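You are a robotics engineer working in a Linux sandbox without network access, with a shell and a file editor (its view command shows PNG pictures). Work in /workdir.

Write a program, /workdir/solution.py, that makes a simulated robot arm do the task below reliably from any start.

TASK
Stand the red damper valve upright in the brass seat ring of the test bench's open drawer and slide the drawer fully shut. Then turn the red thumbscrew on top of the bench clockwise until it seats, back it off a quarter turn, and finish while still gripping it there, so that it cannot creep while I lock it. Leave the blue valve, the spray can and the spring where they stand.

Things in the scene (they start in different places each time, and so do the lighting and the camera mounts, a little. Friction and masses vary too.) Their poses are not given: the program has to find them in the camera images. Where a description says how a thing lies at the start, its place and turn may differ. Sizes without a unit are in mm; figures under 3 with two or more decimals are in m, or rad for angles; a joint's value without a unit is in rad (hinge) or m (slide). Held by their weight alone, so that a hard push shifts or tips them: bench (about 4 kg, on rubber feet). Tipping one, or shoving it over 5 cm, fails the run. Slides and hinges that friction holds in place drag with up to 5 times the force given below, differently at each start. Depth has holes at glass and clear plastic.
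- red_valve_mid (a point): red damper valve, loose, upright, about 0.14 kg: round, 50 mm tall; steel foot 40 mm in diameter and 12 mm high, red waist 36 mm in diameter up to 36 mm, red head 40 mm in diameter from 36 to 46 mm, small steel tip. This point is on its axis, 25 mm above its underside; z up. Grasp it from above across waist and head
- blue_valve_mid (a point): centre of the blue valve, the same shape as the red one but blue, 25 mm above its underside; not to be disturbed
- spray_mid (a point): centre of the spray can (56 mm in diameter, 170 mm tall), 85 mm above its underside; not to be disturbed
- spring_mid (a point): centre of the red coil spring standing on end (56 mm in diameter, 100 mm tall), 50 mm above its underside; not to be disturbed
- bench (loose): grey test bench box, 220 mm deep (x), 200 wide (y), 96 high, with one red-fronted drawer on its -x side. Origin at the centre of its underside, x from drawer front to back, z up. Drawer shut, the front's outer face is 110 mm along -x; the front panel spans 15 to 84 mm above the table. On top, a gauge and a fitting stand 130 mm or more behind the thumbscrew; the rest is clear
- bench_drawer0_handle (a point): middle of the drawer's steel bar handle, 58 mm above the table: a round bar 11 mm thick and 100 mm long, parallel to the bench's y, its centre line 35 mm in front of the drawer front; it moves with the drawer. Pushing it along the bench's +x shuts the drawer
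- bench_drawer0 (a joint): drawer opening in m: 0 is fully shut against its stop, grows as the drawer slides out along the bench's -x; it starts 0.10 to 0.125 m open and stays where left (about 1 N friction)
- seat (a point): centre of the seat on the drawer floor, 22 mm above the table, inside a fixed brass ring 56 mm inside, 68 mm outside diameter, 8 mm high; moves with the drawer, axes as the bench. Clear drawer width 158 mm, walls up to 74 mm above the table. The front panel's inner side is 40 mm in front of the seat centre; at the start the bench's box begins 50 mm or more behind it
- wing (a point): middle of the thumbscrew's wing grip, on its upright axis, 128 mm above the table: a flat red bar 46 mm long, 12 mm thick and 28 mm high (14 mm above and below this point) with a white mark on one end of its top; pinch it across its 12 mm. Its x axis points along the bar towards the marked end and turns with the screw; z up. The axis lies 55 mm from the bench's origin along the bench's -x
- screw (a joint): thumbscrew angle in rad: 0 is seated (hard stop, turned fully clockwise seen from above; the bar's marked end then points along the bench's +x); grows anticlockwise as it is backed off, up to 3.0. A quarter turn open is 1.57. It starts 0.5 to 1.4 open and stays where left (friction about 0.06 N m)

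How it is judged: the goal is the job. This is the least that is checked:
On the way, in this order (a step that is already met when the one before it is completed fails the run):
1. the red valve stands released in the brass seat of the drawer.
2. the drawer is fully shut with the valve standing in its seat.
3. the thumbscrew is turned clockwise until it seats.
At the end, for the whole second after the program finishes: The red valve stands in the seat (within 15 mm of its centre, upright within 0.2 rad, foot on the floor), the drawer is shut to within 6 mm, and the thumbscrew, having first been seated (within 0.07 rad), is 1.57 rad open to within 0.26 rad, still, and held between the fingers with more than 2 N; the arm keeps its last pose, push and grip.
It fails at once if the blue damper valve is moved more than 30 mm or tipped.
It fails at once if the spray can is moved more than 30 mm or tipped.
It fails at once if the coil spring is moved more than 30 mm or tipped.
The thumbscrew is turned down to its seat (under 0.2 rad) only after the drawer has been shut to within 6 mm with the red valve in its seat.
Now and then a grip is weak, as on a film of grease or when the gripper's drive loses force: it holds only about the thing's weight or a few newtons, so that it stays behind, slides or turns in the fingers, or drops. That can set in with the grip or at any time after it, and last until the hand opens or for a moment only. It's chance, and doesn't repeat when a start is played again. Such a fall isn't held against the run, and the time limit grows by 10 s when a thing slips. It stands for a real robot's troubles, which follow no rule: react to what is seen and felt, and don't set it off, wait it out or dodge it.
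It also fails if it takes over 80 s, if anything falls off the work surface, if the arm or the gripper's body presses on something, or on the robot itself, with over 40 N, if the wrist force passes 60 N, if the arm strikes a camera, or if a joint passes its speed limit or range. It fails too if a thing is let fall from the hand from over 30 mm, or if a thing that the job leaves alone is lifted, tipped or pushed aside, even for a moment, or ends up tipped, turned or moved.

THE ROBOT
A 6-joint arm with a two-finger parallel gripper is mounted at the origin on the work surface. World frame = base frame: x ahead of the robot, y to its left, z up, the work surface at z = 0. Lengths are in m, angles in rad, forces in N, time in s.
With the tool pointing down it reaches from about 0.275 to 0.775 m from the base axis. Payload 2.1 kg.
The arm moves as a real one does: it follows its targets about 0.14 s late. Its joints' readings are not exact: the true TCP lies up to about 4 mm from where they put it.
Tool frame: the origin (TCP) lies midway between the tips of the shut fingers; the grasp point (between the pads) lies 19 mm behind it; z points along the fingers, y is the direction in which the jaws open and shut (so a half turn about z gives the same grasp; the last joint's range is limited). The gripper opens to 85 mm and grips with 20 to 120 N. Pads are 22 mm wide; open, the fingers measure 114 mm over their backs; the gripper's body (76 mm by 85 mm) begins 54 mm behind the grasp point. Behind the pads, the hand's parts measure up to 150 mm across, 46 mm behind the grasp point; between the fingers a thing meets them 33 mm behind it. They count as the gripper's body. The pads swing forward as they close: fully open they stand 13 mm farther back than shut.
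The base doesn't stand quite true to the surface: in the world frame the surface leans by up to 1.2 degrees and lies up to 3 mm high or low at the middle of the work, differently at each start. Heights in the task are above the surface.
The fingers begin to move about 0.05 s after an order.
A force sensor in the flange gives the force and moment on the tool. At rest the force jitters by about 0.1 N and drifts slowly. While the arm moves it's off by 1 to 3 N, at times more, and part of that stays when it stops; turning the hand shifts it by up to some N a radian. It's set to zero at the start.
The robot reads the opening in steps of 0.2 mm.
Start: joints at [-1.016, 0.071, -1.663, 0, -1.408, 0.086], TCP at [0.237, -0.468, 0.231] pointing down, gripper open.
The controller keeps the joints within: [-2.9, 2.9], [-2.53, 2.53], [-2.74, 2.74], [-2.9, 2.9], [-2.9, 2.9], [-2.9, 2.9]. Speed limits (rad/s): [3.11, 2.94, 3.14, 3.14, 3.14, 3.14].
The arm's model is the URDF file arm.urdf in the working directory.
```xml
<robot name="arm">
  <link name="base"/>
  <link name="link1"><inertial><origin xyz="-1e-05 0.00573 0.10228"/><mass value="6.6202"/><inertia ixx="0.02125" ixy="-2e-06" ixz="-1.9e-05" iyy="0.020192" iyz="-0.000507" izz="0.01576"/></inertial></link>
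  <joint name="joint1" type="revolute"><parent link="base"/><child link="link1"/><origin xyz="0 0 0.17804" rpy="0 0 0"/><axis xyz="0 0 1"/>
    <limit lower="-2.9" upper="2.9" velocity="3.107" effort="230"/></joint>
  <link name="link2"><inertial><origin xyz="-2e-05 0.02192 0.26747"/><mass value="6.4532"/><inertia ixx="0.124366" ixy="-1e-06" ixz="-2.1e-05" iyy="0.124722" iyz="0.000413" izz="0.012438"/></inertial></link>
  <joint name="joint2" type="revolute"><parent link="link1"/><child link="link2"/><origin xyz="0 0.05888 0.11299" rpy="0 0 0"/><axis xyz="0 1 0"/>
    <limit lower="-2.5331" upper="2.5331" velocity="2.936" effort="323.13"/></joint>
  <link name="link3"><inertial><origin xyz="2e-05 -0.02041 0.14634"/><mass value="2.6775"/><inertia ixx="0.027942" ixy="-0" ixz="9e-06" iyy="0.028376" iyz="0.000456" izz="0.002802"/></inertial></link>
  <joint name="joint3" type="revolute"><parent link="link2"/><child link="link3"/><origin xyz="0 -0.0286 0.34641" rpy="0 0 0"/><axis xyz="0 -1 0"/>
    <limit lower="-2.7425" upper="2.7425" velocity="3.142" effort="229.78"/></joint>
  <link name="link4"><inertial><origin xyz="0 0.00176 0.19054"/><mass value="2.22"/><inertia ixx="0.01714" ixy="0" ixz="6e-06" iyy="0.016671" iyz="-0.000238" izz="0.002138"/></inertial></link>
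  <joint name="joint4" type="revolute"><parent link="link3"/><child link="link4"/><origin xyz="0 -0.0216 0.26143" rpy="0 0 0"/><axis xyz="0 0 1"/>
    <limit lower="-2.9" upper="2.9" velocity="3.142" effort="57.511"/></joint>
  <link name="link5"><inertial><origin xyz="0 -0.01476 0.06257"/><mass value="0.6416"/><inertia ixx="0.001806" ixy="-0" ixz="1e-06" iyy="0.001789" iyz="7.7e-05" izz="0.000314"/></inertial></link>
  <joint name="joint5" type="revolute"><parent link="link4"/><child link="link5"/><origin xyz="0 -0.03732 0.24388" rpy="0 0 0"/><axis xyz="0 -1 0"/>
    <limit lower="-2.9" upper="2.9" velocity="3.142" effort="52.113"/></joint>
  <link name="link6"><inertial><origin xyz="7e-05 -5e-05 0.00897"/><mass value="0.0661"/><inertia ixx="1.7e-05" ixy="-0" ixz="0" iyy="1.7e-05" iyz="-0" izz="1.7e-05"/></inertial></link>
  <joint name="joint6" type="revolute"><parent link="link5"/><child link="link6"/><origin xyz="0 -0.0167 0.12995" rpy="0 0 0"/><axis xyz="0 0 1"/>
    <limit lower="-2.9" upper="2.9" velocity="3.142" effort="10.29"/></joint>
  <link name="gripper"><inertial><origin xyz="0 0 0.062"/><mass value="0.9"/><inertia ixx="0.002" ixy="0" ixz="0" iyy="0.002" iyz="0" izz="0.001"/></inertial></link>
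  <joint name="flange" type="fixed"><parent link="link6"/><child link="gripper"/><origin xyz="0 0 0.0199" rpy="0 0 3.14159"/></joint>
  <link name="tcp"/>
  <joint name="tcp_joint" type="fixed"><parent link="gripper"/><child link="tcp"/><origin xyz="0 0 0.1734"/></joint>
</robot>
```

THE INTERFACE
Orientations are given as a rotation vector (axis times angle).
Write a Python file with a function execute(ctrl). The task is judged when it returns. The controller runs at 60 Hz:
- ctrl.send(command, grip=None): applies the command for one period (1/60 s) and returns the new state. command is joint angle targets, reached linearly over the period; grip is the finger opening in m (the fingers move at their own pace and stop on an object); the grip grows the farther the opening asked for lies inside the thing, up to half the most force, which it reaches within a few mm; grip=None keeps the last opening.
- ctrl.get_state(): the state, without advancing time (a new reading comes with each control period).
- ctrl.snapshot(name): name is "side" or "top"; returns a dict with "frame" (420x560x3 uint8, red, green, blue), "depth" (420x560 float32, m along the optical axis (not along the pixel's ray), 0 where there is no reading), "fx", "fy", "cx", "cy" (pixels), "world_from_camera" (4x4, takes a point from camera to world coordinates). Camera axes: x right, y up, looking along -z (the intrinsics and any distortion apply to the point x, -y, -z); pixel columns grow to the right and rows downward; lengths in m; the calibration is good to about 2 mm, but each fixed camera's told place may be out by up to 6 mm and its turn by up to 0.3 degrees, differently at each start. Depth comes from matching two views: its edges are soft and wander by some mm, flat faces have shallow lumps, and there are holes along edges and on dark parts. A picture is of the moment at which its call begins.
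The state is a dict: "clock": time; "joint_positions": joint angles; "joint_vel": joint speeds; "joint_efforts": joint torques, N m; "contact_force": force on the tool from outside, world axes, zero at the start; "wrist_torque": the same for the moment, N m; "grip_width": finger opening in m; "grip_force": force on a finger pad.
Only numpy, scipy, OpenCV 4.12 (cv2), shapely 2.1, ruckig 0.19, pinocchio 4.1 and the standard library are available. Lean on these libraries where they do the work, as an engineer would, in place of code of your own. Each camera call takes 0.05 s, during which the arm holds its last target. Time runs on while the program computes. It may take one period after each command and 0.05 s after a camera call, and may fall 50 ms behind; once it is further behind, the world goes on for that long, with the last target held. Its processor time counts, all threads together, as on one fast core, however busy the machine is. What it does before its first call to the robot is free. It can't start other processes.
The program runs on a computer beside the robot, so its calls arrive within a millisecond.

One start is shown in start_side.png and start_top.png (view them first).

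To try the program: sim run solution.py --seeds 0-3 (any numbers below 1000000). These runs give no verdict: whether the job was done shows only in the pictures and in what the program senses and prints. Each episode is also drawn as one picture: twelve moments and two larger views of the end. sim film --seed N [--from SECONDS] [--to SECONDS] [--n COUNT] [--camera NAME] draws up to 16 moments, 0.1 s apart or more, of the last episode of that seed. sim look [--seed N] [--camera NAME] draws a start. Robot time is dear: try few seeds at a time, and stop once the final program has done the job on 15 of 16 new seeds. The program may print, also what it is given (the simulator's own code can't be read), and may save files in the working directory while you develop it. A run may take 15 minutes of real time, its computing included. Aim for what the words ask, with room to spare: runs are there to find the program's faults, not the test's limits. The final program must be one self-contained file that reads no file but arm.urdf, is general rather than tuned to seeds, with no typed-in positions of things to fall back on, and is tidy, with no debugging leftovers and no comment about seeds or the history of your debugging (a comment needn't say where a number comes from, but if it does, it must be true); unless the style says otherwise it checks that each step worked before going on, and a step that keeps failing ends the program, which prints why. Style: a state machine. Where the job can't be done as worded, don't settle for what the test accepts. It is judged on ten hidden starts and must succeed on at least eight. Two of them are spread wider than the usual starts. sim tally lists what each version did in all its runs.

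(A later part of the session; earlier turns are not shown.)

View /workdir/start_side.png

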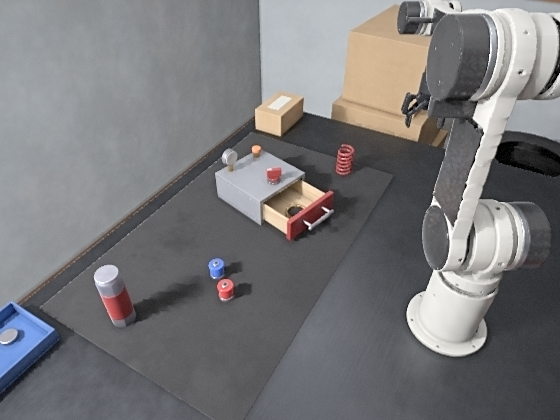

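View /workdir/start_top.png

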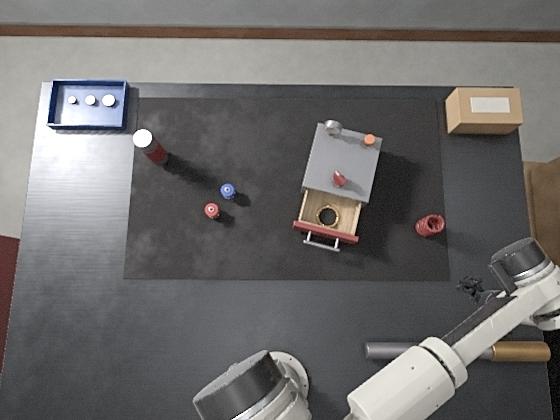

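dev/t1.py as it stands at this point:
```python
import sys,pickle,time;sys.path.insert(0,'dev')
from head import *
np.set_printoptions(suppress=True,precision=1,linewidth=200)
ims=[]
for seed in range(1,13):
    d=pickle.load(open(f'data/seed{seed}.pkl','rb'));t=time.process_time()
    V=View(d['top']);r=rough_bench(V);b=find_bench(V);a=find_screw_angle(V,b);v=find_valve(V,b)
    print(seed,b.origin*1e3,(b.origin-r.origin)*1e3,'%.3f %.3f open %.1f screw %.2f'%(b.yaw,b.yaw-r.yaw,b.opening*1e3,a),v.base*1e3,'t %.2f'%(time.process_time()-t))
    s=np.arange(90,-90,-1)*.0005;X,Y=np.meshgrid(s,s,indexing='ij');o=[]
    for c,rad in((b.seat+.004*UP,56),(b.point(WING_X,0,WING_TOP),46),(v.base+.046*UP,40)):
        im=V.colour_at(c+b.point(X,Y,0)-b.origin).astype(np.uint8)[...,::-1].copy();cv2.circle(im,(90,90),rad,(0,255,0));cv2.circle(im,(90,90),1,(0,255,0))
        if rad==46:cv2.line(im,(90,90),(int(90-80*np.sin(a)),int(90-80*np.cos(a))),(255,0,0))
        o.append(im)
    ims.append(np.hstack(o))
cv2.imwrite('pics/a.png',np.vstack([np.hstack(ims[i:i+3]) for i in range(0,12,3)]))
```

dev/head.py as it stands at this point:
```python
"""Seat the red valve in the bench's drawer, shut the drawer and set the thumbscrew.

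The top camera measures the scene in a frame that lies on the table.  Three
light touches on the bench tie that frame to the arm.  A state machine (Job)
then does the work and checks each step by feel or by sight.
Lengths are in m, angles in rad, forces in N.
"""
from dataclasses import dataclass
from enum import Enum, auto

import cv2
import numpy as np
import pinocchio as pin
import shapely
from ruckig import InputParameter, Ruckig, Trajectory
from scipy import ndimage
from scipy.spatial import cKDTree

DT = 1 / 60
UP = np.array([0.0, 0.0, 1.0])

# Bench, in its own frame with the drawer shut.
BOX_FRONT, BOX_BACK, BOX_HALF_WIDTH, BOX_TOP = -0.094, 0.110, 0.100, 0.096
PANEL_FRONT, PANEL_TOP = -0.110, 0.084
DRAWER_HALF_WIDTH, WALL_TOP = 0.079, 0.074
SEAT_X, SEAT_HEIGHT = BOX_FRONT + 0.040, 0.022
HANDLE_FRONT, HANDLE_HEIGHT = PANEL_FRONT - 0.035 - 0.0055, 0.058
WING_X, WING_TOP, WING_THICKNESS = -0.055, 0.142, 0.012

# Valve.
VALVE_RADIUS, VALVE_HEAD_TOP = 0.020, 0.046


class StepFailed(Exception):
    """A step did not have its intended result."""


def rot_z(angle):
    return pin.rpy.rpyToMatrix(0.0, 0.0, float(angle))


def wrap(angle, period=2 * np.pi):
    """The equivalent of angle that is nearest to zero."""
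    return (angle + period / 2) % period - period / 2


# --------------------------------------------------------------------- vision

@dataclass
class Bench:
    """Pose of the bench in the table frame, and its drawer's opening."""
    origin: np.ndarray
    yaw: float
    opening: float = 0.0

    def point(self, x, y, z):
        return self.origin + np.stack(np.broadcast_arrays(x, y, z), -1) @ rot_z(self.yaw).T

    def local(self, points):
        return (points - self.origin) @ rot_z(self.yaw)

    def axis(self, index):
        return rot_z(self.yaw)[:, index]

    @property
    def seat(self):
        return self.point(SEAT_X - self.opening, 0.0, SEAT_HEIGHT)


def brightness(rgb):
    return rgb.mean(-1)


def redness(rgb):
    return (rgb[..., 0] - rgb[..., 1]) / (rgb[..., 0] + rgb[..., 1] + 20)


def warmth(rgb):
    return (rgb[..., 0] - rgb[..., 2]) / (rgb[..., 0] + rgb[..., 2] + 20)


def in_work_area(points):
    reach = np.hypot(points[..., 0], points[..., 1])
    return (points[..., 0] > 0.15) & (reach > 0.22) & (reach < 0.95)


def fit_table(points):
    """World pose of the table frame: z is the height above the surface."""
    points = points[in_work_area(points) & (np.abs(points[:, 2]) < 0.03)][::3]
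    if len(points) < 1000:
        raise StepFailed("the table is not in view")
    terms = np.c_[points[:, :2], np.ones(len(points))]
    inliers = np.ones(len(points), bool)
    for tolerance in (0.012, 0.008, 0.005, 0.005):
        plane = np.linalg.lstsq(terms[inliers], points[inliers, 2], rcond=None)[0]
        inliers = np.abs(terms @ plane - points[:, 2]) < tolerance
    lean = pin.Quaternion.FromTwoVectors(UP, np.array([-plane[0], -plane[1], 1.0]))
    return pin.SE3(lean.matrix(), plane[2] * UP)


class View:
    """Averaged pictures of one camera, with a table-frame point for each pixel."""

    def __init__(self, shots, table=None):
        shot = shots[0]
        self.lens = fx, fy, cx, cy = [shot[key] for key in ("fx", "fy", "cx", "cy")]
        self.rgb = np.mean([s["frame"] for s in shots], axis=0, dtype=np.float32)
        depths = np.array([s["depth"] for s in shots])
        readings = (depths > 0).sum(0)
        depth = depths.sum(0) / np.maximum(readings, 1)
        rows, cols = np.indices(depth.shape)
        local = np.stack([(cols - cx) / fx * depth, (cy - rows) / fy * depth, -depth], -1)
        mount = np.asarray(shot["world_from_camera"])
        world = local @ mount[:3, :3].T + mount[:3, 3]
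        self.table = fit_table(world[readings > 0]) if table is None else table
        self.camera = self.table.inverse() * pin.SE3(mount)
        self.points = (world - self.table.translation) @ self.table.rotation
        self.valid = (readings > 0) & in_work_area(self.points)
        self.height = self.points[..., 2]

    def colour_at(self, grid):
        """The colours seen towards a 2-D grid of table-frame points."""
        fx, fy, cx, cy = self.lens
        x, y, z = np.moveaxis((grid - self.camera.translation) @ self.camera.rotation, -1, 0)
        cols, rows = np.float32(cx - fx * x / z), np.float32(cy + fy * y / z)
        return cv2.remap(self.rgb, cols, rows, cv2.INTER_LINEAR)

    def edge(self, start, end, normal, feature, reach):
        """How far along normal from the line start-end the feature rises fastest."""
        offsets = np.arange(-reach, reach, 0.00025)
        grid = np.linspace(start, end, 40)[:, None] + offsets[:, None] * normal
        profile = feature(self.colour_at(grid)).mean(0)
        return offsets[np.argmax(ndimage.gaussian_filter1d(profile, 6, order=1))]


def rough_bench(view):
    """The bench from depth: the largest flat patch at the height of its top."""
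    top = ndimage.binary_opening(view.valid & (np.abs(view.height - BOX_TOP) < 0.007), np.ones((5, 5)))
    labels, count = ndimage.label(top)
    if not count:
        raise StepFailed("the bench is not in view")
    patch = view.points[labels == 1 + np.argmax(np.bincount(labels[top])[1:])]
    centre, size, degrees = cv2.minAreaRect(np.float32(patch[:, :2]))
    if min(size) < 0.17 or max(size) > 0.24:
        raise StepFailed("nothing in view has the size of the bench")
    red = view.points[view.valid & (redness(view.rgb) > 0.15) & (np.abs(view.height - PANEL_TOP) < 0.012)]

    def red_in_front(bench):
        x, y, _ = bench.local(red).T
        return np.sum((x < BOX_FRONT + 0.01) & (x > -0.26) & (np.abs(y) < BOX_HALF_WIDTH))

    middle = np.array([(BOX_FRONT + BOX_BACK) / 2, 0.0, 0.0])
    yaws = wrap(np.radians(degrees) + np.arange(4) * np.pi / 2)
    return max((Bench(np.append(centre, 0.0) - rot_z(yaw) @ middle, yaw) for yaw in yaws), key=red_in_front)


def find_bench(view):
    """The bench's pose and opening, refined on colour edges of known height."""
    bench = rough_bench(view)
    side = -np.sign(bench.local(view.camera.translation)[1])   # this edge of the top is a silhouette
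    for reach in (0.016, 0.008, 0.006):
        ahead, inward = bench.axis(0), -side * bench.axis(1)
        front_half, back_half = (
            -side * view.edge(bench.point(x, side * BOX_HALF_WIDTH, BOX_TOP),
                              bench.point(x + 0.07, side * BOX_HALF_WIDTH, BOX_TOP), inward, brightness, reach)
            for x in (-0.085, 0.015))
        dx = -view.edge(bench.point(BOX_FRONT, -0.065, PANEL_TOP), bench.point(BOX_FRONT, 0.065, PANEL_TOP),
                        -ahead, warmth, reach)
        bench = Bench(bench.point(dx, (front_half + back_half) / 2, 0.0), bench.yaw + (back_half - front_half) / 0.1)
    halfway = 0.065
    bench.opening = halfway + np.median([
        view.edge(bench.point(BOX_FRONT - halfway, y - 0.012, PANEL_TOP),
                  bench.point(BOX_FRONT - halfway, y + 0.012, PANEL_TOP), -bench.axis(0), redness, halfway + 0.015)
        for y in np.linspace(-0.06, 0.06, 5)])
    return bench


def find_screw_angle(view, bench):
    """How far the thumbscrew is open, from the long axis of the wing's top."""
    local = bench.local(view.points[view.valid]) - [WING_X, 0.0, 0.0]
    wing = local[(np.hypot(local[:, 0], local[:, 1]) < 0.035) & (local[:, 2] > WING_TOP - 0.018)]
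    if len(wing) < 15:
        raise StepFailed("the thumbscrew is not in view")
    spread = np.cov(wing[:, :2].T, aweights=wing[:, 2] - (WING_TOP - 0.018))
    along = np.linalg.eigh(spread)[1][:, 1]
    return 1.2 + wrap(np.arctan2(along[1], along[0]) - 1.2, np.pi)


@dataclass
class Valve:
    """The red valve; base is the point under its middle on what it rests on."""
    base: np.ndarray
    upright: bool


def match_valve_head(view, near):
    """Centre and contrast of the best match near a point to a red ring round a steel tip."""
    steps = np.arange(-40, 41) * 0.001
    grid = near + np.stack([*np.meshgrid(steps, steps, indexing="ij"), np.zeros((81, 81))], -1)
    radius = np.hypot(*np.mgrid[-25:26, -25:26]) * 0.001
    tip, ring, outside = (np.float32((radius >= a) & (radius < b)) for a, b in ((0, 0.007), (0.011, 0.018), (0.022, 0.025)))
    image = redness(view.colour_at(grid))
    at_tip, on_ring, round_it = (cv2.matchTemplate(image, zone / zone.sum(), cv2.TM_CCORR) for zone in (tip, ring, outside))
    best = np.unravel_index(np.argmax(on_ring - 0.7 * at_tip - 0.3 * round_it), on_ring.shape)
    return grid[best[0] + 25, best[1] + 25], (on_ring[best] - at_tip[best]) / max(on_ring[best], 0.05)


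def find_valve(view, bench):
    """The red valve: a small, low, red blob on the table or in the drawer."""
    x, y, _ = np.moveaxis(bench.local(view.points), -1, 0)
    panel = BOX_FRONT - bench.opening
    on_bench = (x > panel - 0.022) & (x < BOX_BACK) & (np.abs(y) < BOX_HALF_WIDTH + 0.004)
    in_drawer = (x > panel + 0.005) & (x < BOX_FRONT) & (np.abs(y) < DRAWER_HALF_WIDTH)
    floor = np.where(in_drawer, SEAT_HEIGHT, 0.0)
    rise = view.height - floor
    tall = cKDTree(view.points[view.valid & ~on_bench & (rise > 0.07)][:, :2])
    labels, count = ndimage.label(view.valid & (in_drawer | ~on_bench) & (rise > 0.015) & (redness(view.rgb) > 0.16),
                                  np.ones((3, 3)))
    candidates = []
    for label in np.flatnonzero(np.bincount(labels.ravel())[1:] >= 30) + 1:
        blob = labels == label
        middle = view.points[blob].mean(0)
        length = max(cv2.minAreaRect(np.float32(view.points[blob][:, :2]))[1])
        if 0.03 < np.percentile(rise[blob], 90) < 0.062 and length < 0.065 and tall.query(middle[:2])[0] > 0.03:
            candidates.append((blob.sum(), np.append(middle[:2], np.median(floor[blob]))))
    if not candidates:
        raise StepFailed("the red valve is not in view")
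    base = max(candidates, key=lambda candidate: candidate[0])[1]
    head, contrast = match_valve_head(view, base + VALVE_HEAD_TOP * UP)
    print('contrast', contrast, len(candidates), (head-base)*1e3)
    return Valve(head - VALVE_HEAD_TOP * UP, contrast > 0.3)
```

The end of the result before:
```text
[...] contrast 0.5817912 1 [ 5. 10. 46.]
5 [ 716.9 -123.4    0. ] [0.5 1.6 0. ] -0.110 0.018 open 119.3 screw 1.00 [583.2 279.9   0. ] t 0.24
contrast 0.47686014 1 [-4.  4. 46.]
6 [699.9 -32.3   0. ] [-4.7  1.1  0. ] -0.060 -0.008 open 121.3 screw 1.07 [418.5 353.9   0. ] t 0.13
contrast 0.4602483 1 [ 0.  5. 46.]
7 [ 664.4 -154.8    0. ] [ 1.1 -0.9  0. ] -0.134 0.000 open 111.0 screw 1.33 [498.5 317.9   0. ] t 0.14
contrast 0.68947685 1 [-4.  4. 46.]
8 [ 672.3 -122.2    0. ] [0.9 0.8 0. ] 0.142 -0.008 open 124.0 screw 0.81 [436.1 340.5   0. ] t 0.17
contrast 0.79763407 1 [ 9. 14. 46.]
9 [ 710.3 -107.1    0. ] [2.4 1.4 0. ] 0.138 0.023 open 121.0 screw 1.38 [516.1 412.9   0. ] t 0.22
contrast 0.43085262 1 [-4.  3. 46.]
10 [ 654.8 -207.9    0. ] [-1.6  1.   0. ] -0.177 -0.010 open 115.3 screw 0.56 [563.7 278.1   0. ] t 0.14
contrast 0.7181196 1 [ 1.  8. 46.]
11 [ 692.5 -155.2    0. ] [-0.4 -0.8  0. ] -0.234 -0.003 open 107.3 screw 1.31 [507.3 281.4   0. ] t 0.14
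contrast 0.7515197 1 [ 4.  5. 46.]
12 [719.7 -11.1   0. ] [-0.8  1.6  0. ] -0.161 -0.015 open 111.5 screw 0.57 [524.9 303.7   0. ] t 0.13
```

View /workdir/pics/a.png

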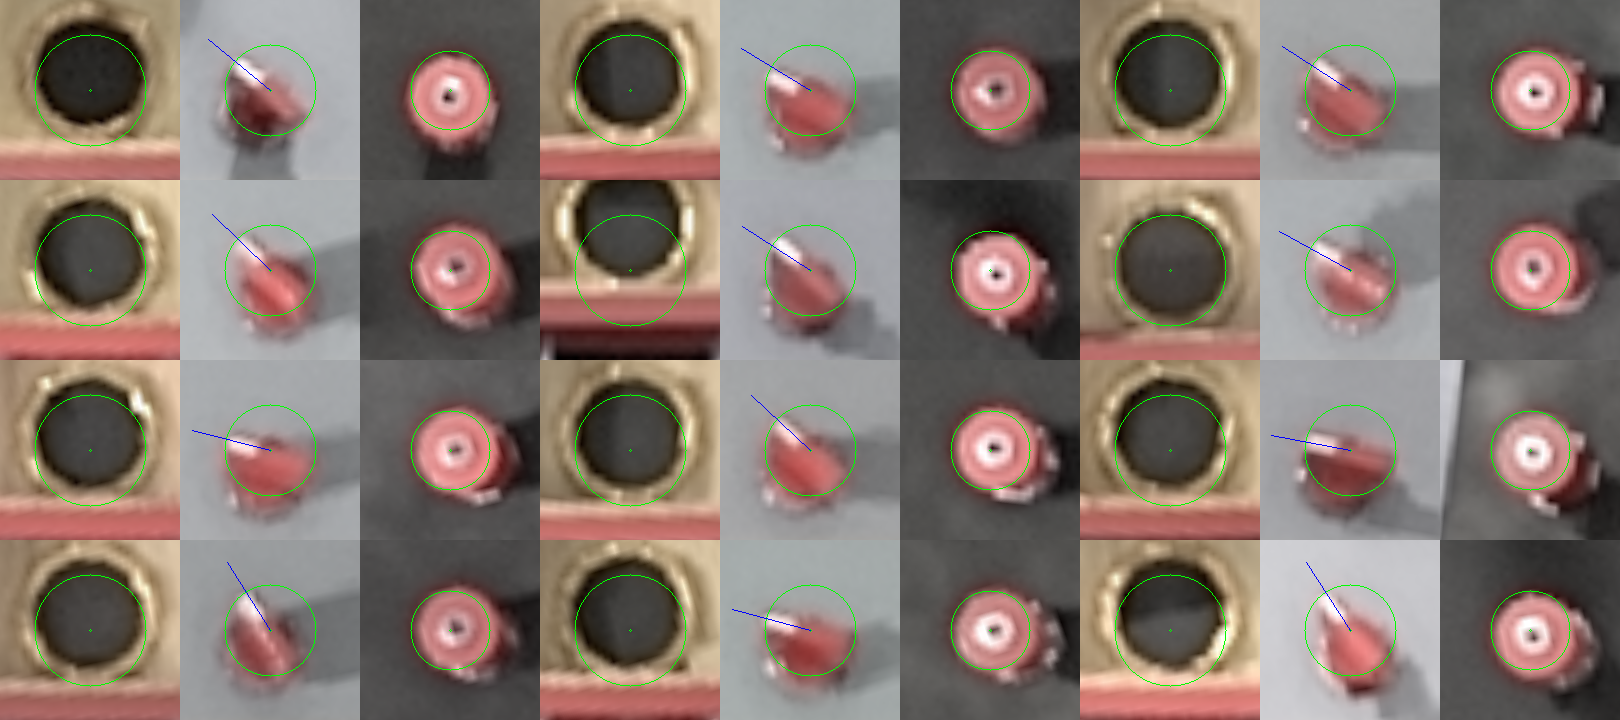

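```bash
cd /workdir; cat > dev/t2.py <<'E'
import sys,pickle,time;sys.path.insert(0,'dev')
from head import *
np.set_printoptions(suppress=True,precision=1,linewidth=200)
ims=[]
for seed in range(1,13):
    d=pickle.load(open(f'data/seed{seed}.pkl','rb'))
    V=View(d['top']);b=find_bench(V);ax=b.axis(0);ay=b.axis(1)
    E=lambda x,h,n,f,r,y0=-.03,y1=.03:1e3*(x+n*V.edge(b.point(x,y0,h),b.point(x,y1,h),n*ax,f,r))
    # disc
    s=np.arange(-140,141)*.0005;X,Y=np.meshgrid(s,s,indexing='ij');c=b.point(-.166,0,.026)
    G=c+b.point(X,Y,0)-b.origin;im=brightness(V.colour_at(G));r=np.hypot(*np.mgrid[-66:67,-66:67])*.0005
    k=np.float32((r>.027)&(r<.033));k/=k.sum();k2=np.float32((r<.026)&(r>.016));k-=k2/k2.sum()
    m=cv2.matchTemplate(np.log(im+10),k,cv2.TM_CCORR);i,j=np.unravel_index(m.argmax(),m.shape);dc=b.local(G[i+66,j+66])*1e3
    p=dc[0]*1e-3-.04
    lin=lambda r:r[...,0]-r[...,1]
    print(seed,'back %.1f'%E(.11,.096,-1,brightness,.012,-.03,.02),'fronttop %.1f'%E(-.094,.096,1,lambda r:r[...,2],.012),'lin %.1f'%E(-.094,.084,-1,lambda r:r[...,0]-r[...,2],.012),
     'L %.1f R %.1f'%tuple(1e3*(.1-V.edge(b.point(-.08,s*.1,.096),b.point(.08,s*.1,.096),-s*ay,brightness,.01)) for s in(1,-1)),'disc',dc,'%.2f'%m.max(),
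     'panel in G %.1f lin %.1f'%(E(p,.084,1,lambda r:r[...,1],.01,.04,.065)-dc[0],E(p,.084,-1,lin,.01,.04,.065)-dc[0]),
     'handle %.1f'%((E(p-.051,.058,1,brightness,.015)+E(p-.051,.058,-1,brightness,.015))/2-dc[0]))
    X,Y=np.meshgrid(np.arange(-.02,-.14,-.0003)[:400],np.arange(.06,-.06,-.0003)[:400],indexing='ij');im=V.colour_at(b.point(X,Y,.096)).astype(np.uint8)[...,::-1].copy();im[int(74/.3),::3]=(0,255,0);im[int(35/.3),::3]=(0,255,0);im[::3,200]=(0,255,0);ims.append(im)
cv2.imwrite('pics/a.png',np.vstack([np.hstack(ims[i:i+4]) for i in range(0,12,4)]))
E
python3 dev/t2.py
```

View /workdir/pics/a.png

```text
1 back 110.7 fronttop -93.2 lin -93.8 L 100.5 R 100.0 disc [-155.5   -0.    26. ] 1.23 panel in G -47.5 lin -46.3 handle -95.9
2 back 108.5 fronttop -94.7 lin -94.3 L 100.7 R 100.0 disc [-164.    1.   26.] 1.13 panel in G -47.5 lin -46.3 handle -95.2
3 back 110.7 fronttop -94.7 lin -94.3 L 105.0 R 100.0 disc [-151.    1.   26.] 1.00 panel in G -47.8 lin -46.0 handle -96.6
4 back 111.2 fronttop -94.2 lin -93.0 L 100.0 R 102.2 disc [-163.     0.5   26. ] 0.95 panel in G -47.5 lin -46.3 handle -97.1
5 back 111.2 fronttop -94.7 lin -93.8 L 101.5 R 100.2 disc [-149.     1.5   26. ] 1.11 panel in G -48.0 lin -46.5 handle -97.0
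6 back 113.7 fronttop -95.0 lin -92.3 L 100.2 R 102.0 disc [-172.    -0.5   26. ] 0.67 panel in G -41.5 lin -46.3 handle -97.0
7 back 108.7 fronttop -94.7 lin -94.8 L 101.0 R 100.0 disc [-157.    1.   26.] 0.93 panel in G -47.3 lin -46.2 handle -95.8
8 back 110.0 fronttop -94.2 lin -94.0 L 105.2 R 100.0 disc [-170.     0.5   26. ] 0.95 panel in G -47.3 lin -46.3 handle -96.3
9 back 110.5 fronttop -95.5 lin -94.0 L 103.0 R 100.0 disc [-166.    1.   26.] 0.93 panel in G -47.8 lin -46.5 handle -96.3
10 back 110.0 fronttop -93.2 lin -93.8 L 101.8 R 100.0 disc [-161.    1.   26.] 0.88 panel in G -47.5 lin -46.3 handle -96.4
11 back 111.7 fronttop -94.7 lin -93.0 L 102.8 R 100.0 disc [-152.    2.   26.] 1.00 panel in G -47.8 lin -46.5 handle -96.9
12 back 110.7 fronttop -95.2 lin -93.5 L 100.0 R 101.5 disc [-156.5    0.    26. ] 1.01 panel in G -47.8 lin -47.0 handle -96.3
```

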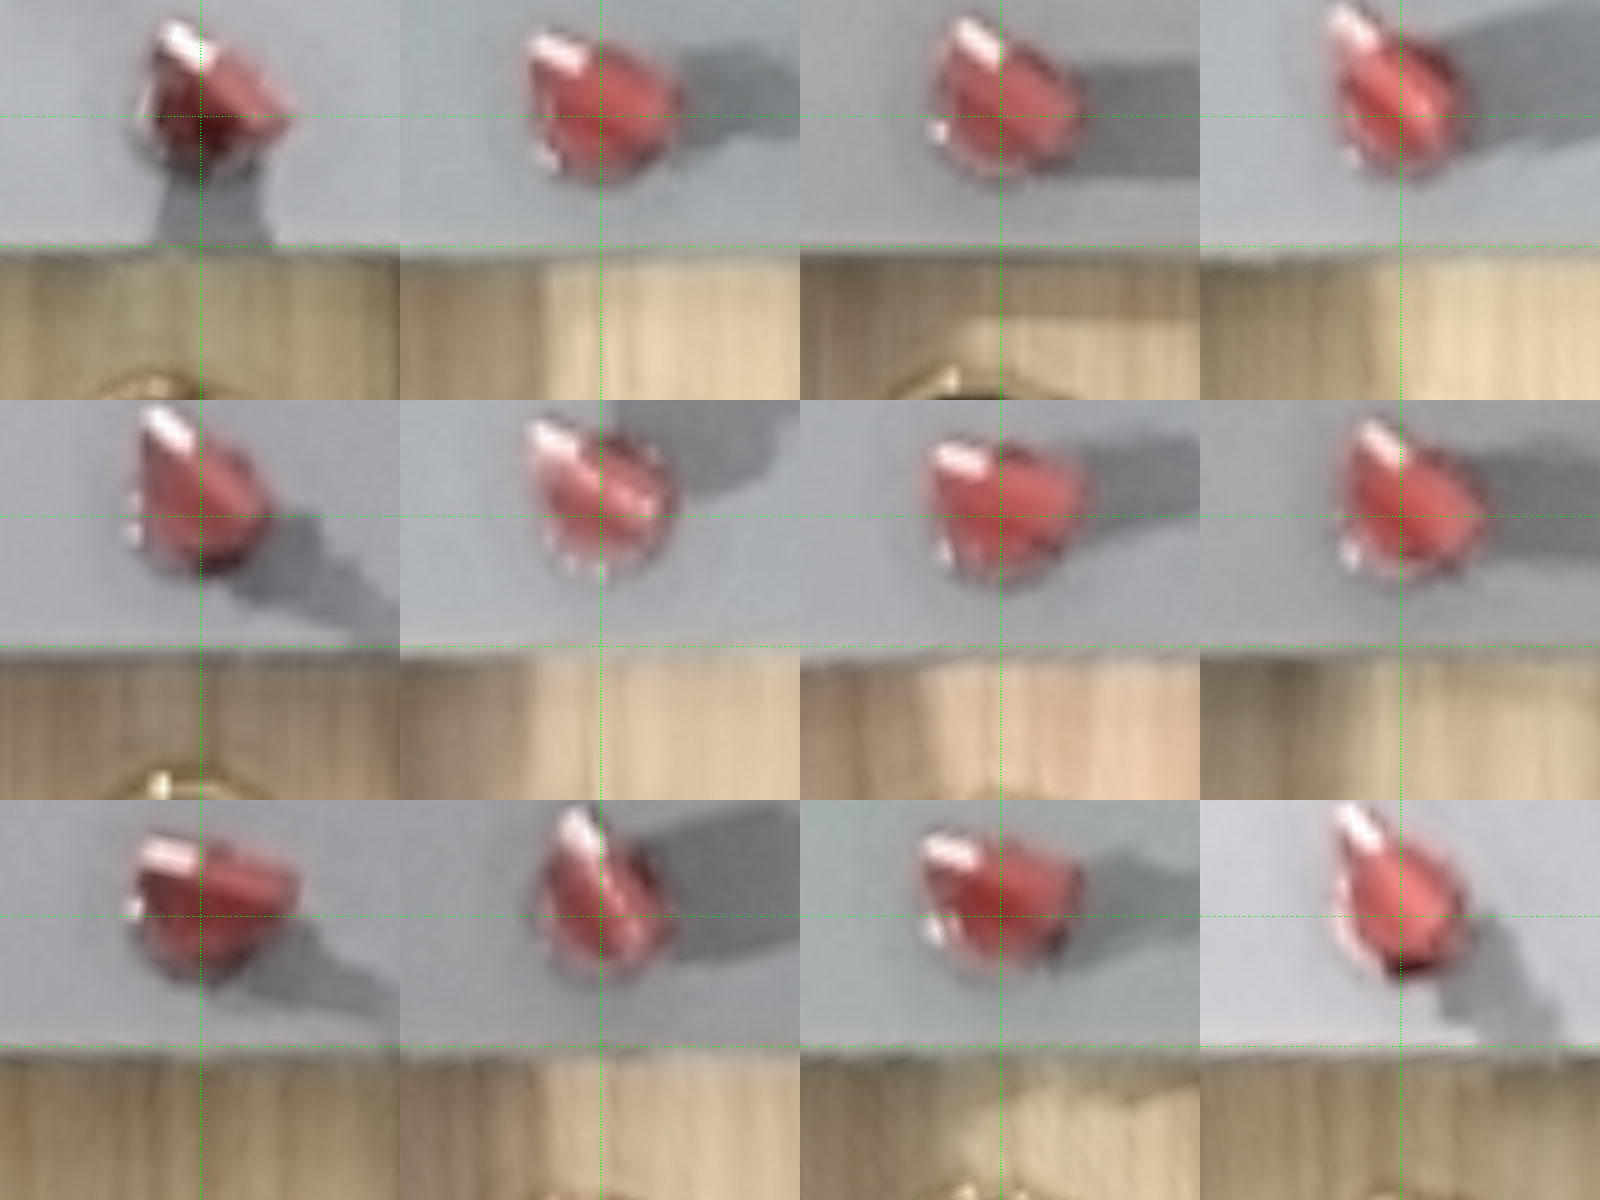

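```bash
cd /workdir; python3 - <<'E'
s=open('dev/head.py').read()
s=s.replace("SEAT_X, SEAT_HEIGHT = BOX_FRONT + 0.040, 0.022","SEAT_X, SEAT_HEIGHT = -0.048, 0.022")
s=s.replace("""    return (rgb[..., 0] - rgb[..., 2]) / (rgb[..., 0] + rgb[..., 2] + 20)
""","""    \"\"\"High on wood and on red paint, zero on grey.\"\"\"
    return rgb[..., 0] - rgb[..., 2]


def red_paint(rgb):
    \"\"\"High on red paint, near zero on wood and on grey.\"\"\"
    return rgb[..., 0] - 2 * rgb[..., 1] + rgb[..., 2]
""")
a=s.index("    halfway = 0.065");b=s.index("    return bench\n\n\ndef find_screw")
s=s[:a]+"""    halfway = 0.065
    bench.opening = halfway + view.edge(bench.point(BOX_FRONT - halfway, -0.07, PANEL_TOP),
                                        bench.point(BOX_FRONT - halfway, 0.07, PANEL_TOP),
                                        -bench.axis(0), red_paint, halfway + 0.015)
"""+s[b:]
s=s.replace("    print('contrast', contrast, len(candidates), (head-base)*1e3)\n","")
s=s.replace("""VALVE_RADIUS, VALVE_HEAD_TOP = 0.020, 0.046
""","""VALVE_RADIUS, VALVE_HEAD_TOP = 0.020, 0.046
VALVE_HOLD = 0.018          # height of the TCP above the held valve's underside

# Hand.
PAD_HALF_WIDTH = 0.011
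TIPS_HALF_THICKNESS = 0.0075  # of the shut fingertips, along the jaws
SHUT = 0.0
VALVE_OPENING, WING_OPENING = 0.066, 0.040
TRAVEL_HEIGHT = 0.22        # the TCP clears everything on the table
""")
open('dev/head.py','w').write(s)
E
python3 dev/t1.py
cat > dev/tail.py <<'E'


# ------------------------------------------------------------------ clearance

def hand_clearance(obstacles, tcp, yaw, opening):
    """Least sideways gap between obstacle points and the hand as it comes down to tcp."""
    x, y, z = ((obstacles - tcp) @ rot_z(yaw)).T
    sections = ((0.0, 0.012, opening / 2 + 0.015), (0.030, 0.020, opening / 2 + 0.030),
                (0.050, 0.020, 0.075), (0.073, 0.045, 0.075))   # level, half width, half span
    return min(np.hypot(np.maximum(np.abs(x) - half_width, 0), np.maximum(np.abs(y) - half_span, 0))
               [z > level - 0.008].min(initial=1.0) for level, half_width, half_span in sections)


def carry_height(obstacles, start, end):
    """Height of the held valve's underside that lets it and the hand pass from start to end."""
    gap = shapely.distance(shapely.LineString([start[:2], end[:2]]), shapely.points(obstacles[:, :2]))
    under_valve = obstacles[gap < 0.055, 2].max(initial=SEAT_HEIGHT)
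    under_hand = obstacles[gap < 0.095, 2].max(initial=SEAT_HEIGHT)
    return max(under_valve + 0.025, under_hand - 0.035)


# ------------------------------------------------------------------------ arm

def pointing_down(yaw):
    """Hand rotation with the fingers down and the jaws opening across the direction yaw."""
    return rot_z(yaw) @ np.diag([1.0, -1.0, -1.0])


def profile(start, end, speed, acceleration):
    """Jerk-limited set-points from start to end, one for each control period."""
    task = InputParameter(len(start))
    task.current_position, task.target_position = list(start), list(end)
    task.max_velocity = [speed] * len(start)
    task.max_acceleration = [acceleration] * len(start)
    task.max_jerk = [10 * acceleration] * len(start)
    path = Trajectory(len(start))
    Ruckig(len(start)).calculate(task, path)
    return [np.array(path.at_time(min(t, path.duration))[0]) for t in np.arange(DT, path.duration + 2 * DT, DT)]


class Arm:
    """Motion and sensing, with poses and forces in the table frame."""

    def __init__(self, ctrl):
        self.model = pin.buildModelFromUrdf("arm.urdf")
        self.data = self.model.createData()
        self.tcp = self.model.getFrameId("tcp")
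        self.ctrl = ctrl
        self.state = ctrl.get_state()
        self.home = self.joints = np.array(self.state["joint_positions"])
        self.table = pin.SE3.Identity()
        self.grip = None
        self.wrench, self.bias = np.zeros(6), np.zeros(6)

    def pose_at(self, joints):
        pin.framesForwardKinematics(self.model, self.data, joints)
        return self.table.inverse() * self.data.oMf[self.tcp]

    @property
    def target(self):
        return self.pose_at(self.joints)

    @property
    def pose(self):
        return self.pose_at(np.array(self.state["joint_positions"]))

    @property
    def force(self):
        return (self.wrench - self.bias)[:3] @ self.table.rotation

    @property
    def twist(self):
        """Moment on the hand about the table's normal."""
        return (self.wrench - self.bias)[3:] @ self.table.rotation[:, 2]

    @property
    def width(self):
        return self.state["grip_width"]

    def solve(self, pose, joints):
        """Inverse kinematics, starting from nearby joint angles."""
        for _ in range(60):
            error = pin.log6(self.pose_at(joints).inverse() * pose).vector
            if np.linalg.norm(error) < 1e-6:
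                if np.all(np.abs(joints) < self.model.upperPositionLimit - 0.05):
                    return joints
                break
            jacobian = pin.computeFrameJacobian(self.model, self.data, joints, self.tcp, pin.LOCAL)
            step = np.linalg.solve(jacobian.T @ jacobian + 1e-5 * np.eye(6), jacobian.T @ error)
            joints = joints + step * min(1.0, 0.3 / np.abs(step).max())
        raise StepFailed(f"the arm cannot reach {np.round(pose.translation, 3)}")

    def solve_anywhere(self, pose):
        """Inverse kinematics in the start's posture, turned to face the pose."""
        bearing = np.arctan2(pose.translation[1], pose.translation[0])
        yaw = np.arctan2(-pose.rotation[0, 1], pose.rotation[1, 1]) + np.pi
        return self.solve(pose, np.array([bearing, *self.home[1:5], wrap(bearing - yaw)]))

    def tick(self, joints=None):
        """Run one control period."""
        if joints is not None:
            self.joints = joints
        self.state = self.ctrl.send(self.joints, grip=self.grip)
        self.wrench += 0.5 * (np.r_[self.state["contact_force"], self.state["wrist_torque"]] - self.wrench)

    def wait(self, seconds):
        for _ in range(round(seconds / DT)):
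            self.tick()

    def tare(self):
        """Come to rest and take the force reading as zero."""
        self.wait(0.3)
        self.bias = self.wrench.copy()

    def halt(self):
        """Take back the lead that the targets have over the arm."""
        self.tick(np.array(self.state["joint_positions"]))

    def follow(self, path, until):
        """Send joint targets, then let the arm catch up; True if until() cut that short."""
        for joints in path:
            self.tick(joints)
            if until and until():
                self.halt()
                return True
        return False

    def move(self, position, rotation=None, speed=0.25, until=None, settle=0.2):
        """Move the TCP in a straight line; True if until() stopped it on the way."""
        start = self.target
        shift = position - start.translation
        turn = np.zeros(3) if rotation is None else pin.log3(start.rotation.T @ rotation)
        length = max(np.linalg.norm(shift), 0.15 * np.linalg.norm(turn), 1e-6)
        path = [self.joints]
        for (distance,) in profile([0.0], [length], speed, 1.0):
            share = distance / length
            path.append(self.solve(pin.SE3(start.rotation @ pin.exp3(share * turn), start.translation + share * shift),
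                                   path[-1]))
        return self.follow(path[1:] + path[-1:] * round(settle / DT), until)

    def move_freely(self, position, rotation=None, speed=0.25, settle=0.2):
        """A straight move on which the hand should meet nothing."""
        before = self.force
        if self.move(position, rotation, speed, lambda: np.linalg.norm(self.force - before) > 14, settle):
            raise StepFailed("the hand met something unexpected")

    def feel(self, direction, distance, speed, threshold):
        """Advance until something resists; where the TCP then was, or None."""
        self.tare()
        if self.move(self.target.translation + distance * direction, speed=speed,
                     until=lambda: -self.force @ direction > threshold):
            return self.pose.translation
        return None

    def rise(self):
        position = self.target.translation
        if position[2] < TRAVEL_HEIGHT - 0.005:
            self.move(np.append(position[:2], TRAVEL_HEIGHT), speed=0.35, settle=0.0)

    def swing(self, joints):
        """Rise clear of the scene and go to the joint angles."""
        self.rise()
        self.follow(profile(self.joints, joints, 1.6, 4.0), None)

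    def travel_over(self, position, rotation):
        self.swing(self.solve_anywhere(pin.SE3(rotation, np.append(position[:2], TRAVEL_HEIGHT))))

    def set_grip(self, opening):
        """Order an opening and wait until the fingers have stopped."""
        self.grip = opening
        widths = []
        while len(widths) < 15 or (np.ptp(widths[-8:]) > 0.0003 and len(widths) < 120):
            self.tick()
            widths.append(self.width)


# ------------------------------------------------------------------------ job

class State(Enum):
    SURVEY = auto()
    TOUCH_BENCH = auto()
    PICK_VALVE = auto()
    PLACE_VALVE = auto()
    CHECK_VALVE = auto()
    SHUT_DRAWER = auto()
    CHECK_DRAWER = auto()
    GRIP_SCREW = auto()
    SEAT_SCREW = auto()
    BACK_OFF = auto()
    DONE = auto()


class Job:
    """The state machine.  Each step returns the next state or raises StepFailed."""

    MAX_FAILURES = 3

    def __init__(self, ctrl):
        self.ctrl = ctrl
        self.arm = Arm(ctrl)
        self.table = self.view = self.bench = self.valve = None
        self.screw_yaw = self.screw_axis = self.seated_yaw = None
        # state: (its step, the state to go on from if the step fails)
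        self.steps = {
            State.SURVEY: (self.survey, State.SURVEY),
            State.TOUCH_BENCH: (self.touch_bench, State.SURVEY),
            State.PICK_VALVE: (self.pick_valve, State.CHECK_VALVE),
            State.PLACE_VALVE: (self.place_valve, State.CHECK_VALVE),
            State.CHECK_VALVE: (self.check_valve, State.CHECK_VALVE),
            State.SHUT_DRAWER: (self.shut_drawer, State.CHECK_DRAWER),
            State.CHECK_DRAWER: (self.check_drawer, State.CHECK_DRAWER),
            State.GRIP_SCREW: (self.grip_screw, State.CHECK_DRAWER),
            State.SEAT_SCREW: (self.seat_screw, State.CHECK_DRAWER),
            State.BACK_OFF: (self.back_off, State.CHECK_DRAWER),
        }

    def run(self):
        state = State.SURVEY
        failures = dict.fromkeys(State, 0)
        while state is not State.DONE:
            step, fallback = self.steps[state]
            self.report(state.name)
            try:
                state = step()
            except StepFailed as reason:
                self.report(f"{state.name} failed: {reason}")
                failures[state] += 1
                if failures[state] >= self.MAX_FAILURES:
                    self.report(f"Giving up: {state.name} keeps failing")
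                    return
                state = fallback
        self.report("Done")

    def report(self, text):
        print(f"{self.arm.state['clock']:5.1f} s  {text}")

    def look(self):
        """Take the arm out of the top camera's way and measure the bench."""
        self.arm.swing(self.arm.home)
        self.view = View([self.ctrl.snapshot("top") for _ in range(4)], self.table)
        self.table = self.view.table
        self.bench = find_bench(self.view)

    def obstacles(self):
        points = self.view.points[self.view.valid & (self.view.height > 0.015) & (self.view.height < 0.19)]
        return points[np.linalg.norm((points - self.valve.base)[:, :2], axis=1) > 0.034]

    def survey(self):
        self.look()
        self.arm.table = self.table
        self.valve = find_valve(self.view, self.bench)
        print(self.bench, self.valve)
        return State.TOUCH_BENCH

    def touch(self, contact, direction, margin):
        """Feel for a face that the camera puts at the TCP position contact, and correct the table frame."""
        arm = self.arm
        arm.move_freely(contact - margin * direction, settle=0.0)
        found = arm.feel(direction, 2 * margin, 0.02, 4.5)
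        if found is None:
            raise StepFailed("the bench is not where the camera puts it")
        print('touch', (found - contact) @ direction * 1e3)
        arm.table = arm.table * pin.SE3(np.eye(3), (found - contact) @ direction * direction)
        arm.move(contact - 0.008 * direction, settle=0.0)

    def touch_bench(self):
        arm, bench = self.arm, self.bench
        arm.grip = SHUT
        front = bench.point(BOX_FRONT - PAD_HALF_WIDTH, 0.035, BOX_TOP - 0.018)
        arm.travel_over(front - 0.02 * bench.axis(0), pointing_down(bench.yaw))
        self.touch(front, bench.axis(0), 0.02)
        arm.move_freely(arm.target.translation + 0.036 * UP, settle=0.0)
        self.touch(bench.point(BOX_FRONT + 0.004, 0.07, BOX_TOP), -UP, 0.018)
        wall = bench.point(BOX_FRONT - 0.04, DRAWER_HALF_WIDTH - TIPS_HALF_THICKNESS, WALL_TOP - 0.01)
        arm.move_freely(wall - 0.022 * bench.axis(1) + 0.04 * UP, settle=0.0)
        self.touch(wall, bench.axis(1), 0.022)
        if DEV:
            arm.move_freely(wall - (0.158 - 0.015 - 0.01) * bench.axis(1))
            print('other wall', bench.local(arm.feel(-bench.axis(1), .03, .02, 4.5)))
            arm.move(arm.target.translation + 0.01 * bench.axis(1))
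        return State.PICK_VALVE

    def holds_valve(self):
        return abs(self.arm.width - 2 * VALVE_RADIUS) < 0.006

    def pick_valve(self):
        arm, obstacles = self.arm, self.obstacles()
        tcp = self.valve.base + VALVE_HOLD * UP
        nearby = obstacles[np.linalg.norm((obstacles - tcp)[:, :2], axis=1) < 0.15]
        turn = max(np.radians(np.arange(-90, 90, 5)), key=lambda turn: min(
            hand_clearance(nearby, tcp, self.bench.yaw + turn, VALVE_OPENING), 0.025) - 0.003 * abs(turn))
        print('turn', turn, hand_clearance(nearby, tcp, self.bench.yaw + turn, VALVE_OPENING))
        arm.grip = VALVE_OPENING
        arm.travel_over(tcp, pointing_down(self.bench.yaw + turn))
        arm.move_freely(tcp + 0.045 * UP, settle=0.0)
        arm.move_freely(tcp, speed=0.1)
        arm.set_grip(SHUT)
        if not self.holds_valve():
            arm.set_grip(VALVE_OPENING)
            raise StepFailed("the fingers did not close on the valve")
        return State.PLACE_VALVE

    def place_valve(self):
        arm, seat = self.arm, self.bench.seat
        height = carry_height(self.obstacles(), self.valve.base, seat) + VALVE_HOLD
        print('carry', height)
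        try:
            arm.move_freely(np.append(self.valve.base[:2], height), settle=0.0)
            arm.move_freely(np.append(seat[:2], height), pointing_down(self.bench.yaw), settle=0.0)
            arm.move_freely(seat + (VALVE_HOLD + 0.03) * UP, settle=0.0)
            found = arm.feel(-UP, 0.036, 0.025, 4.0)
            print('placed', found, found is not None and found[2] - seat[2] - VALVE_HOLD)
        finally:
            arm.set_grip(0.058)
        return State.CHECK_VALVE

    def check_valve(self):
        self.look()
        self.valve = find_valve(self.view, self.bench)
        miss = np.linalg.norm((self.valve.base - self.bench.seat)[:2])
        print(self.bench, self.valve, self.bench.local(self.valve.base) - self.bench.local(self.bench.seat))
        return State.SHUT_DRAWER if self.valve.upright and miss < 0.009 else State.PICK_VALVE

    def shut_drawer(self):
        arm, bench = self.arm, self.bench
        ahead = bench.axis(0)
        shut = bench.point(HANDLE_FRONT - PAD_HALF_WIDTH, 0.0, HANDLE_HEIGHT - 0.014)
        start = shut - (bench.opening + 0.015) * ahead
        arm.grip = SHUT
        arm.travel_over(start, pointing_down(bench.yaw))
        arm.move_freely(start, settle=0.0)
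        arm.move_freely(shut - 0.008 * ahead, speed=0.06, settle=0.0)
        found = arm.feel(ahead, 0.016, 0.01, 9.0)
        print('shut', found is not None and (found - shut) @ ahead)
        arm.move(arm.target.translation - 0.015 * ahead, settle=0.0)
        if found is None or (shut - found) @ ahead > 0.004:
            raise StepFailed("the drawer's stop was not felt where it should be")
        return State.CHECK_DRAWER

    def check_drawer(self):
        self.look()
        print(self.bench)
        if self.bench.opening > 0.004:
            return State.SHUT_DRAWER
        self.screw_yaw = self.bench.yaw + find_screw_angle(self.view, self.bench)
        return State.GRIP_SCREW

    def holds_wing(self):
        return abs(self.arm.width - WING_THICKNESS) < 0.002 and self.arm.state["grip_force"] > 15

    def grip_screw(self):
        arm = self.arm
        self.screw_axis = self.bench.point(WING_X, 0.0, WING_TOP - 0.023)
        arm.grip = WING_OPENING
        arm.travel_over(self.screw_axis, pointing_down(self.screw_yaw))
        arm.move_freely(self.screw_axis, speed=0.12, settle=0.0)
        arm.tare()
        arm.grip = SHUT
        for _ in range(60):
            self.turn_step(self.screw_yaw)
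        print('grip', arm.width, self.bench.local(self.screw_axis), arm.force, self.screw_yaw - self.bench.yaw)
        if not self.holds_wing():
            arm.set_grip(WING_OPENING)
            raise StepFailed("no firm grip on the wing")
        return State.SEAT_SCREW

    def turn_step(self, yaw):
        """One period at the given yaw, giving way sideways so as not to load the bench."""
        force = self.arm.force * [1.0, 1.0, 0.0]
        size = np.linalg.norm(force)
        if size > 4.0:
            self.screw_axis = self.screw_axis + force / size * min(0.0005 * (size - 4.0), 0.01) * DT
        self.screw_yaw = yaw
        self.arm.tick(self.arm.solve(pin.SE3(pointing_down(yaw), self.screw_axis), self.arm.joints))

    def hand_yaw(self):
        x_axis = self.arm.pose.rotation[:, 0]
        return self.screw_yaw + wrap(np.arctan2(x_axis[1], x_axis[0]) - self.screw_yaw)

    def seat_screw(self):
        arm = self.arm
        for (yaw,) in profile([self.screw_yaw], [self.bench.yaw + 0.15], 0.8, 3.0):
            self.turn_step(yaw)
        for (yaw,) in profile([self.screw_yaw], [self.bench.yaw - 0.15], 0.15, 3.0):
            self.turn_step(yaw)
            if arm.twist > 0.6:
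                break
        self.seated_yaw = self.hand_yaw()
        print('seated', self.seated_yaw - self.bench.yaw, arm.twist, arm.width)
        return State.BACK_OFF

    def back_off(self):
        for (yaw,) in profile([self.screw_yaw], [self.seated_yaw + np.pi / 2], 0.8, 3.0):
            self.turn_step(yaw)
        for _ in range(40):
            self.turn_step(self.screw_yaw)
        print('end', self.arm.width, self.bench.local(self.screw_axis), self.arm.force, self.arm.state['grip_force'])
        return State.DONE


DEV = True


def execute(ctrl):
    Job(ctrl).run()
E
cat dev/head.py dev/tail.py > solution.py
cat > dev/logrun.py <<'E'
import pickle,os,sys,numpy as np
sys.path.insert(0,'/workdir')
import solution
class L:
    def __init__(s,c):s.c=c;s.log=[];s.shots=[]
    def get_state(s):return s.c.get_state()
    def send(s,q,grip=None):
        st=s.c.send(q,grip=grip);s.log.append((np.array(q),grip,st));return st
    def snapshot(s,n):
        r=s.c.snapshot(n);s.shots.append(r);return r
def execute(ctrl):
    np.set_printoptions(suppress=True,precision=4)
    l=L(ctrl)
    try:solution.execute(l)
    finally:
        print('log',os.getpid());pickle.dump((l.log,l.shots),open(f'/workdir/data/log{os.getpid()}.pkl','wb'))
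E
python3 - <<'E'
import solution as S,numpy as np,pinocchio as pin
class C:
    def get_state(s):return {'joint_positions':[-1.016, 0.071, -1.663, 0, -1.408, 0.086]}
a=S.Arm(C());print(a.target)
for p in([.5,0,.22],[.3,0,.04],[.37,.4,.02],[.72,-.1,.22],[.76,-.1,.22],[.76,-.1,.12]):
  for y in(0,1.5,-1.5):
    try:print(p,y,a.solve_anywhere(pin.SE3(S.pointing_down(y),np.array(p))).round(2))
    except Exception as e:print(e)
E
```

```text
1 [ 642.  -118.7    0. ] [ 0.3 -0.3  0. ] 0.225 -0.013 open 109.0 screw 0.88 [483.6 125.5   0. ] t 0.17
2 [ 677.4 -125.5    0. ] [4.1 1.4 0. ] -0.206 -0.018 open 116.8 screw 1.02 [507.4  96.3   0. ] t 0.15
3 [ 680.1 -151.8    0. ] [-0.1  2.1  0. ] 0.040 0.003 open 104.3 screw 1.00 [370.4 371.7   0. ] t 0.15
4 [733.5 -56.4   0. ] [-0.5  1.1  0. ] -0.213 0.025 open 117.8 screw 0.80 [642.  157.5   0. ] t 0.14
5 [ 716.9 -123.4    0. ] [0.5 1.6 0. ] -0.110 0.018 open 103.3 screw 1.00 [583.2 279.9   0. ] t 0.14
6 [701.7 -32.4   0. ] [-3.  1.  0.] -0.060 -0.008 open 126.8 screw 1.07 [418.5 353.9   0. ] t 0.13
7 [ 663.4 -154.7    0. ] [ 0.1 -0.8  0. ] -0.134 0.000 open 109.3 screw 1.33 [498.5 317.9   0. ] t 0.11
8 [ 672.5 -122.2    0. ] [1.1 0.8 0. ] 0.142 -0.008 open 123.5 screw 0.81 [436.1 340.5   0. ] t 0.22
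9 [ 710.3 -107.2    0. ] [2.4 1.4 0. ] 0.138 0.023 open 119.8 screw 1.38 [516.1 412.9   0. ] t 0.22
10 [ 654.8 -207.9    0. ] [-1.6  1.   0. ] -0.177 -0.010 open 114.5 screw 0.56 [563.7 278.1   0. ] t 0.13
11 [ 693.3 -155.4    0. ] [ 0.3 -1.   0. ] -0.234 -0.003 open 107.0 screw 1.31 [507.3 281.4   0. ] t 0.13
12 [719.9 -11.1   0. ] [-0.5  1.6  0. ] -0.161 -0.015 open 110.5 screw 0.57 [524.9 303.7   0. ] t 0.15
  R =
    0.451815    -0.892112 -0.000214578
   -0.892112    -0.451815  0.000346248
-0.000405841  3.49875e-05           -1
  p = 0.236982 -0.46847 0.231214

[0.5, 0, 0.22] 0 [ 0.09  0.   -1.75 -0.   -1.38  0.09]
[0.5, 0, 0.22] 1.5 [ 0.09  0.   -1.75 -0.   -1.38 -1.41]
[0.5, 0, 0.22] -1.5 [ 0.09  0.   -1.75 -0.   -1.38  1.59]
[0.3, 0, 0.04] 0 [ 0.15 -0.44 -2.51 -0.   -1.07  0.15]
[0.3, 0, 0.04] 1.5 [ 0.15 -0.44 -2.51 -0.   -1.07 -1.35]
[0.3, 0, 0.04] -1.5 [ 0.15 -0.44 -2.51 -0.   -1.07  1.65]
[0.37, 0.4, 0.02] 0 [ 0.91  0.35 -1.79  0.   -1.    0.91]
[0.37, 0.4, 0.02] 1.5 [ 0.91  0.35 -1.79  0.   -1.   -0.59]
[0.37, 0.4, 0.02] -1.5 [ 0.91  0.35 -1.79  0.   -1.    2.41]
[0.72, -0.1, 0.22] 0 [-0.08  0.69 -0.91 -0.   -1.54 -0.08]
[0.72, -0.1, 0.22] 1.5 [-0.08  0.69 -0.91 -0.   -1.54 -1.58]
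[0.72, -0.1, 0.22] -1.5 [-0.08  0.69 -0.91 -0.   -1.54  1.42]
[0.76, -0.1, 0.22] 0 [-0.07  0.85 -0.67 -0.   -1.62 -0.07]
[0.76, -0.1, 0.22] 1.5 [-0.07  0.85 -0.67 -0.   -1.62 -1.57]
[0.76, -0.1, 0.22] -1.5 [-0.07  0.85 -0.67 -0.   -1.62  1.43]
[0.76, -0.1, 0.12] 0 [-0.07  0.87 -0.84 -0.   -1.43 -0.07]
[0.76, -0.1, 0.12] 1.5 [-0.07  0.87 -0.84 -0.   -1.43 -1.57]
[0.76, -0.1, 0.12] -1.5 [-0.07  0.87 -0.84 -0.   -1.43  1.43]
```

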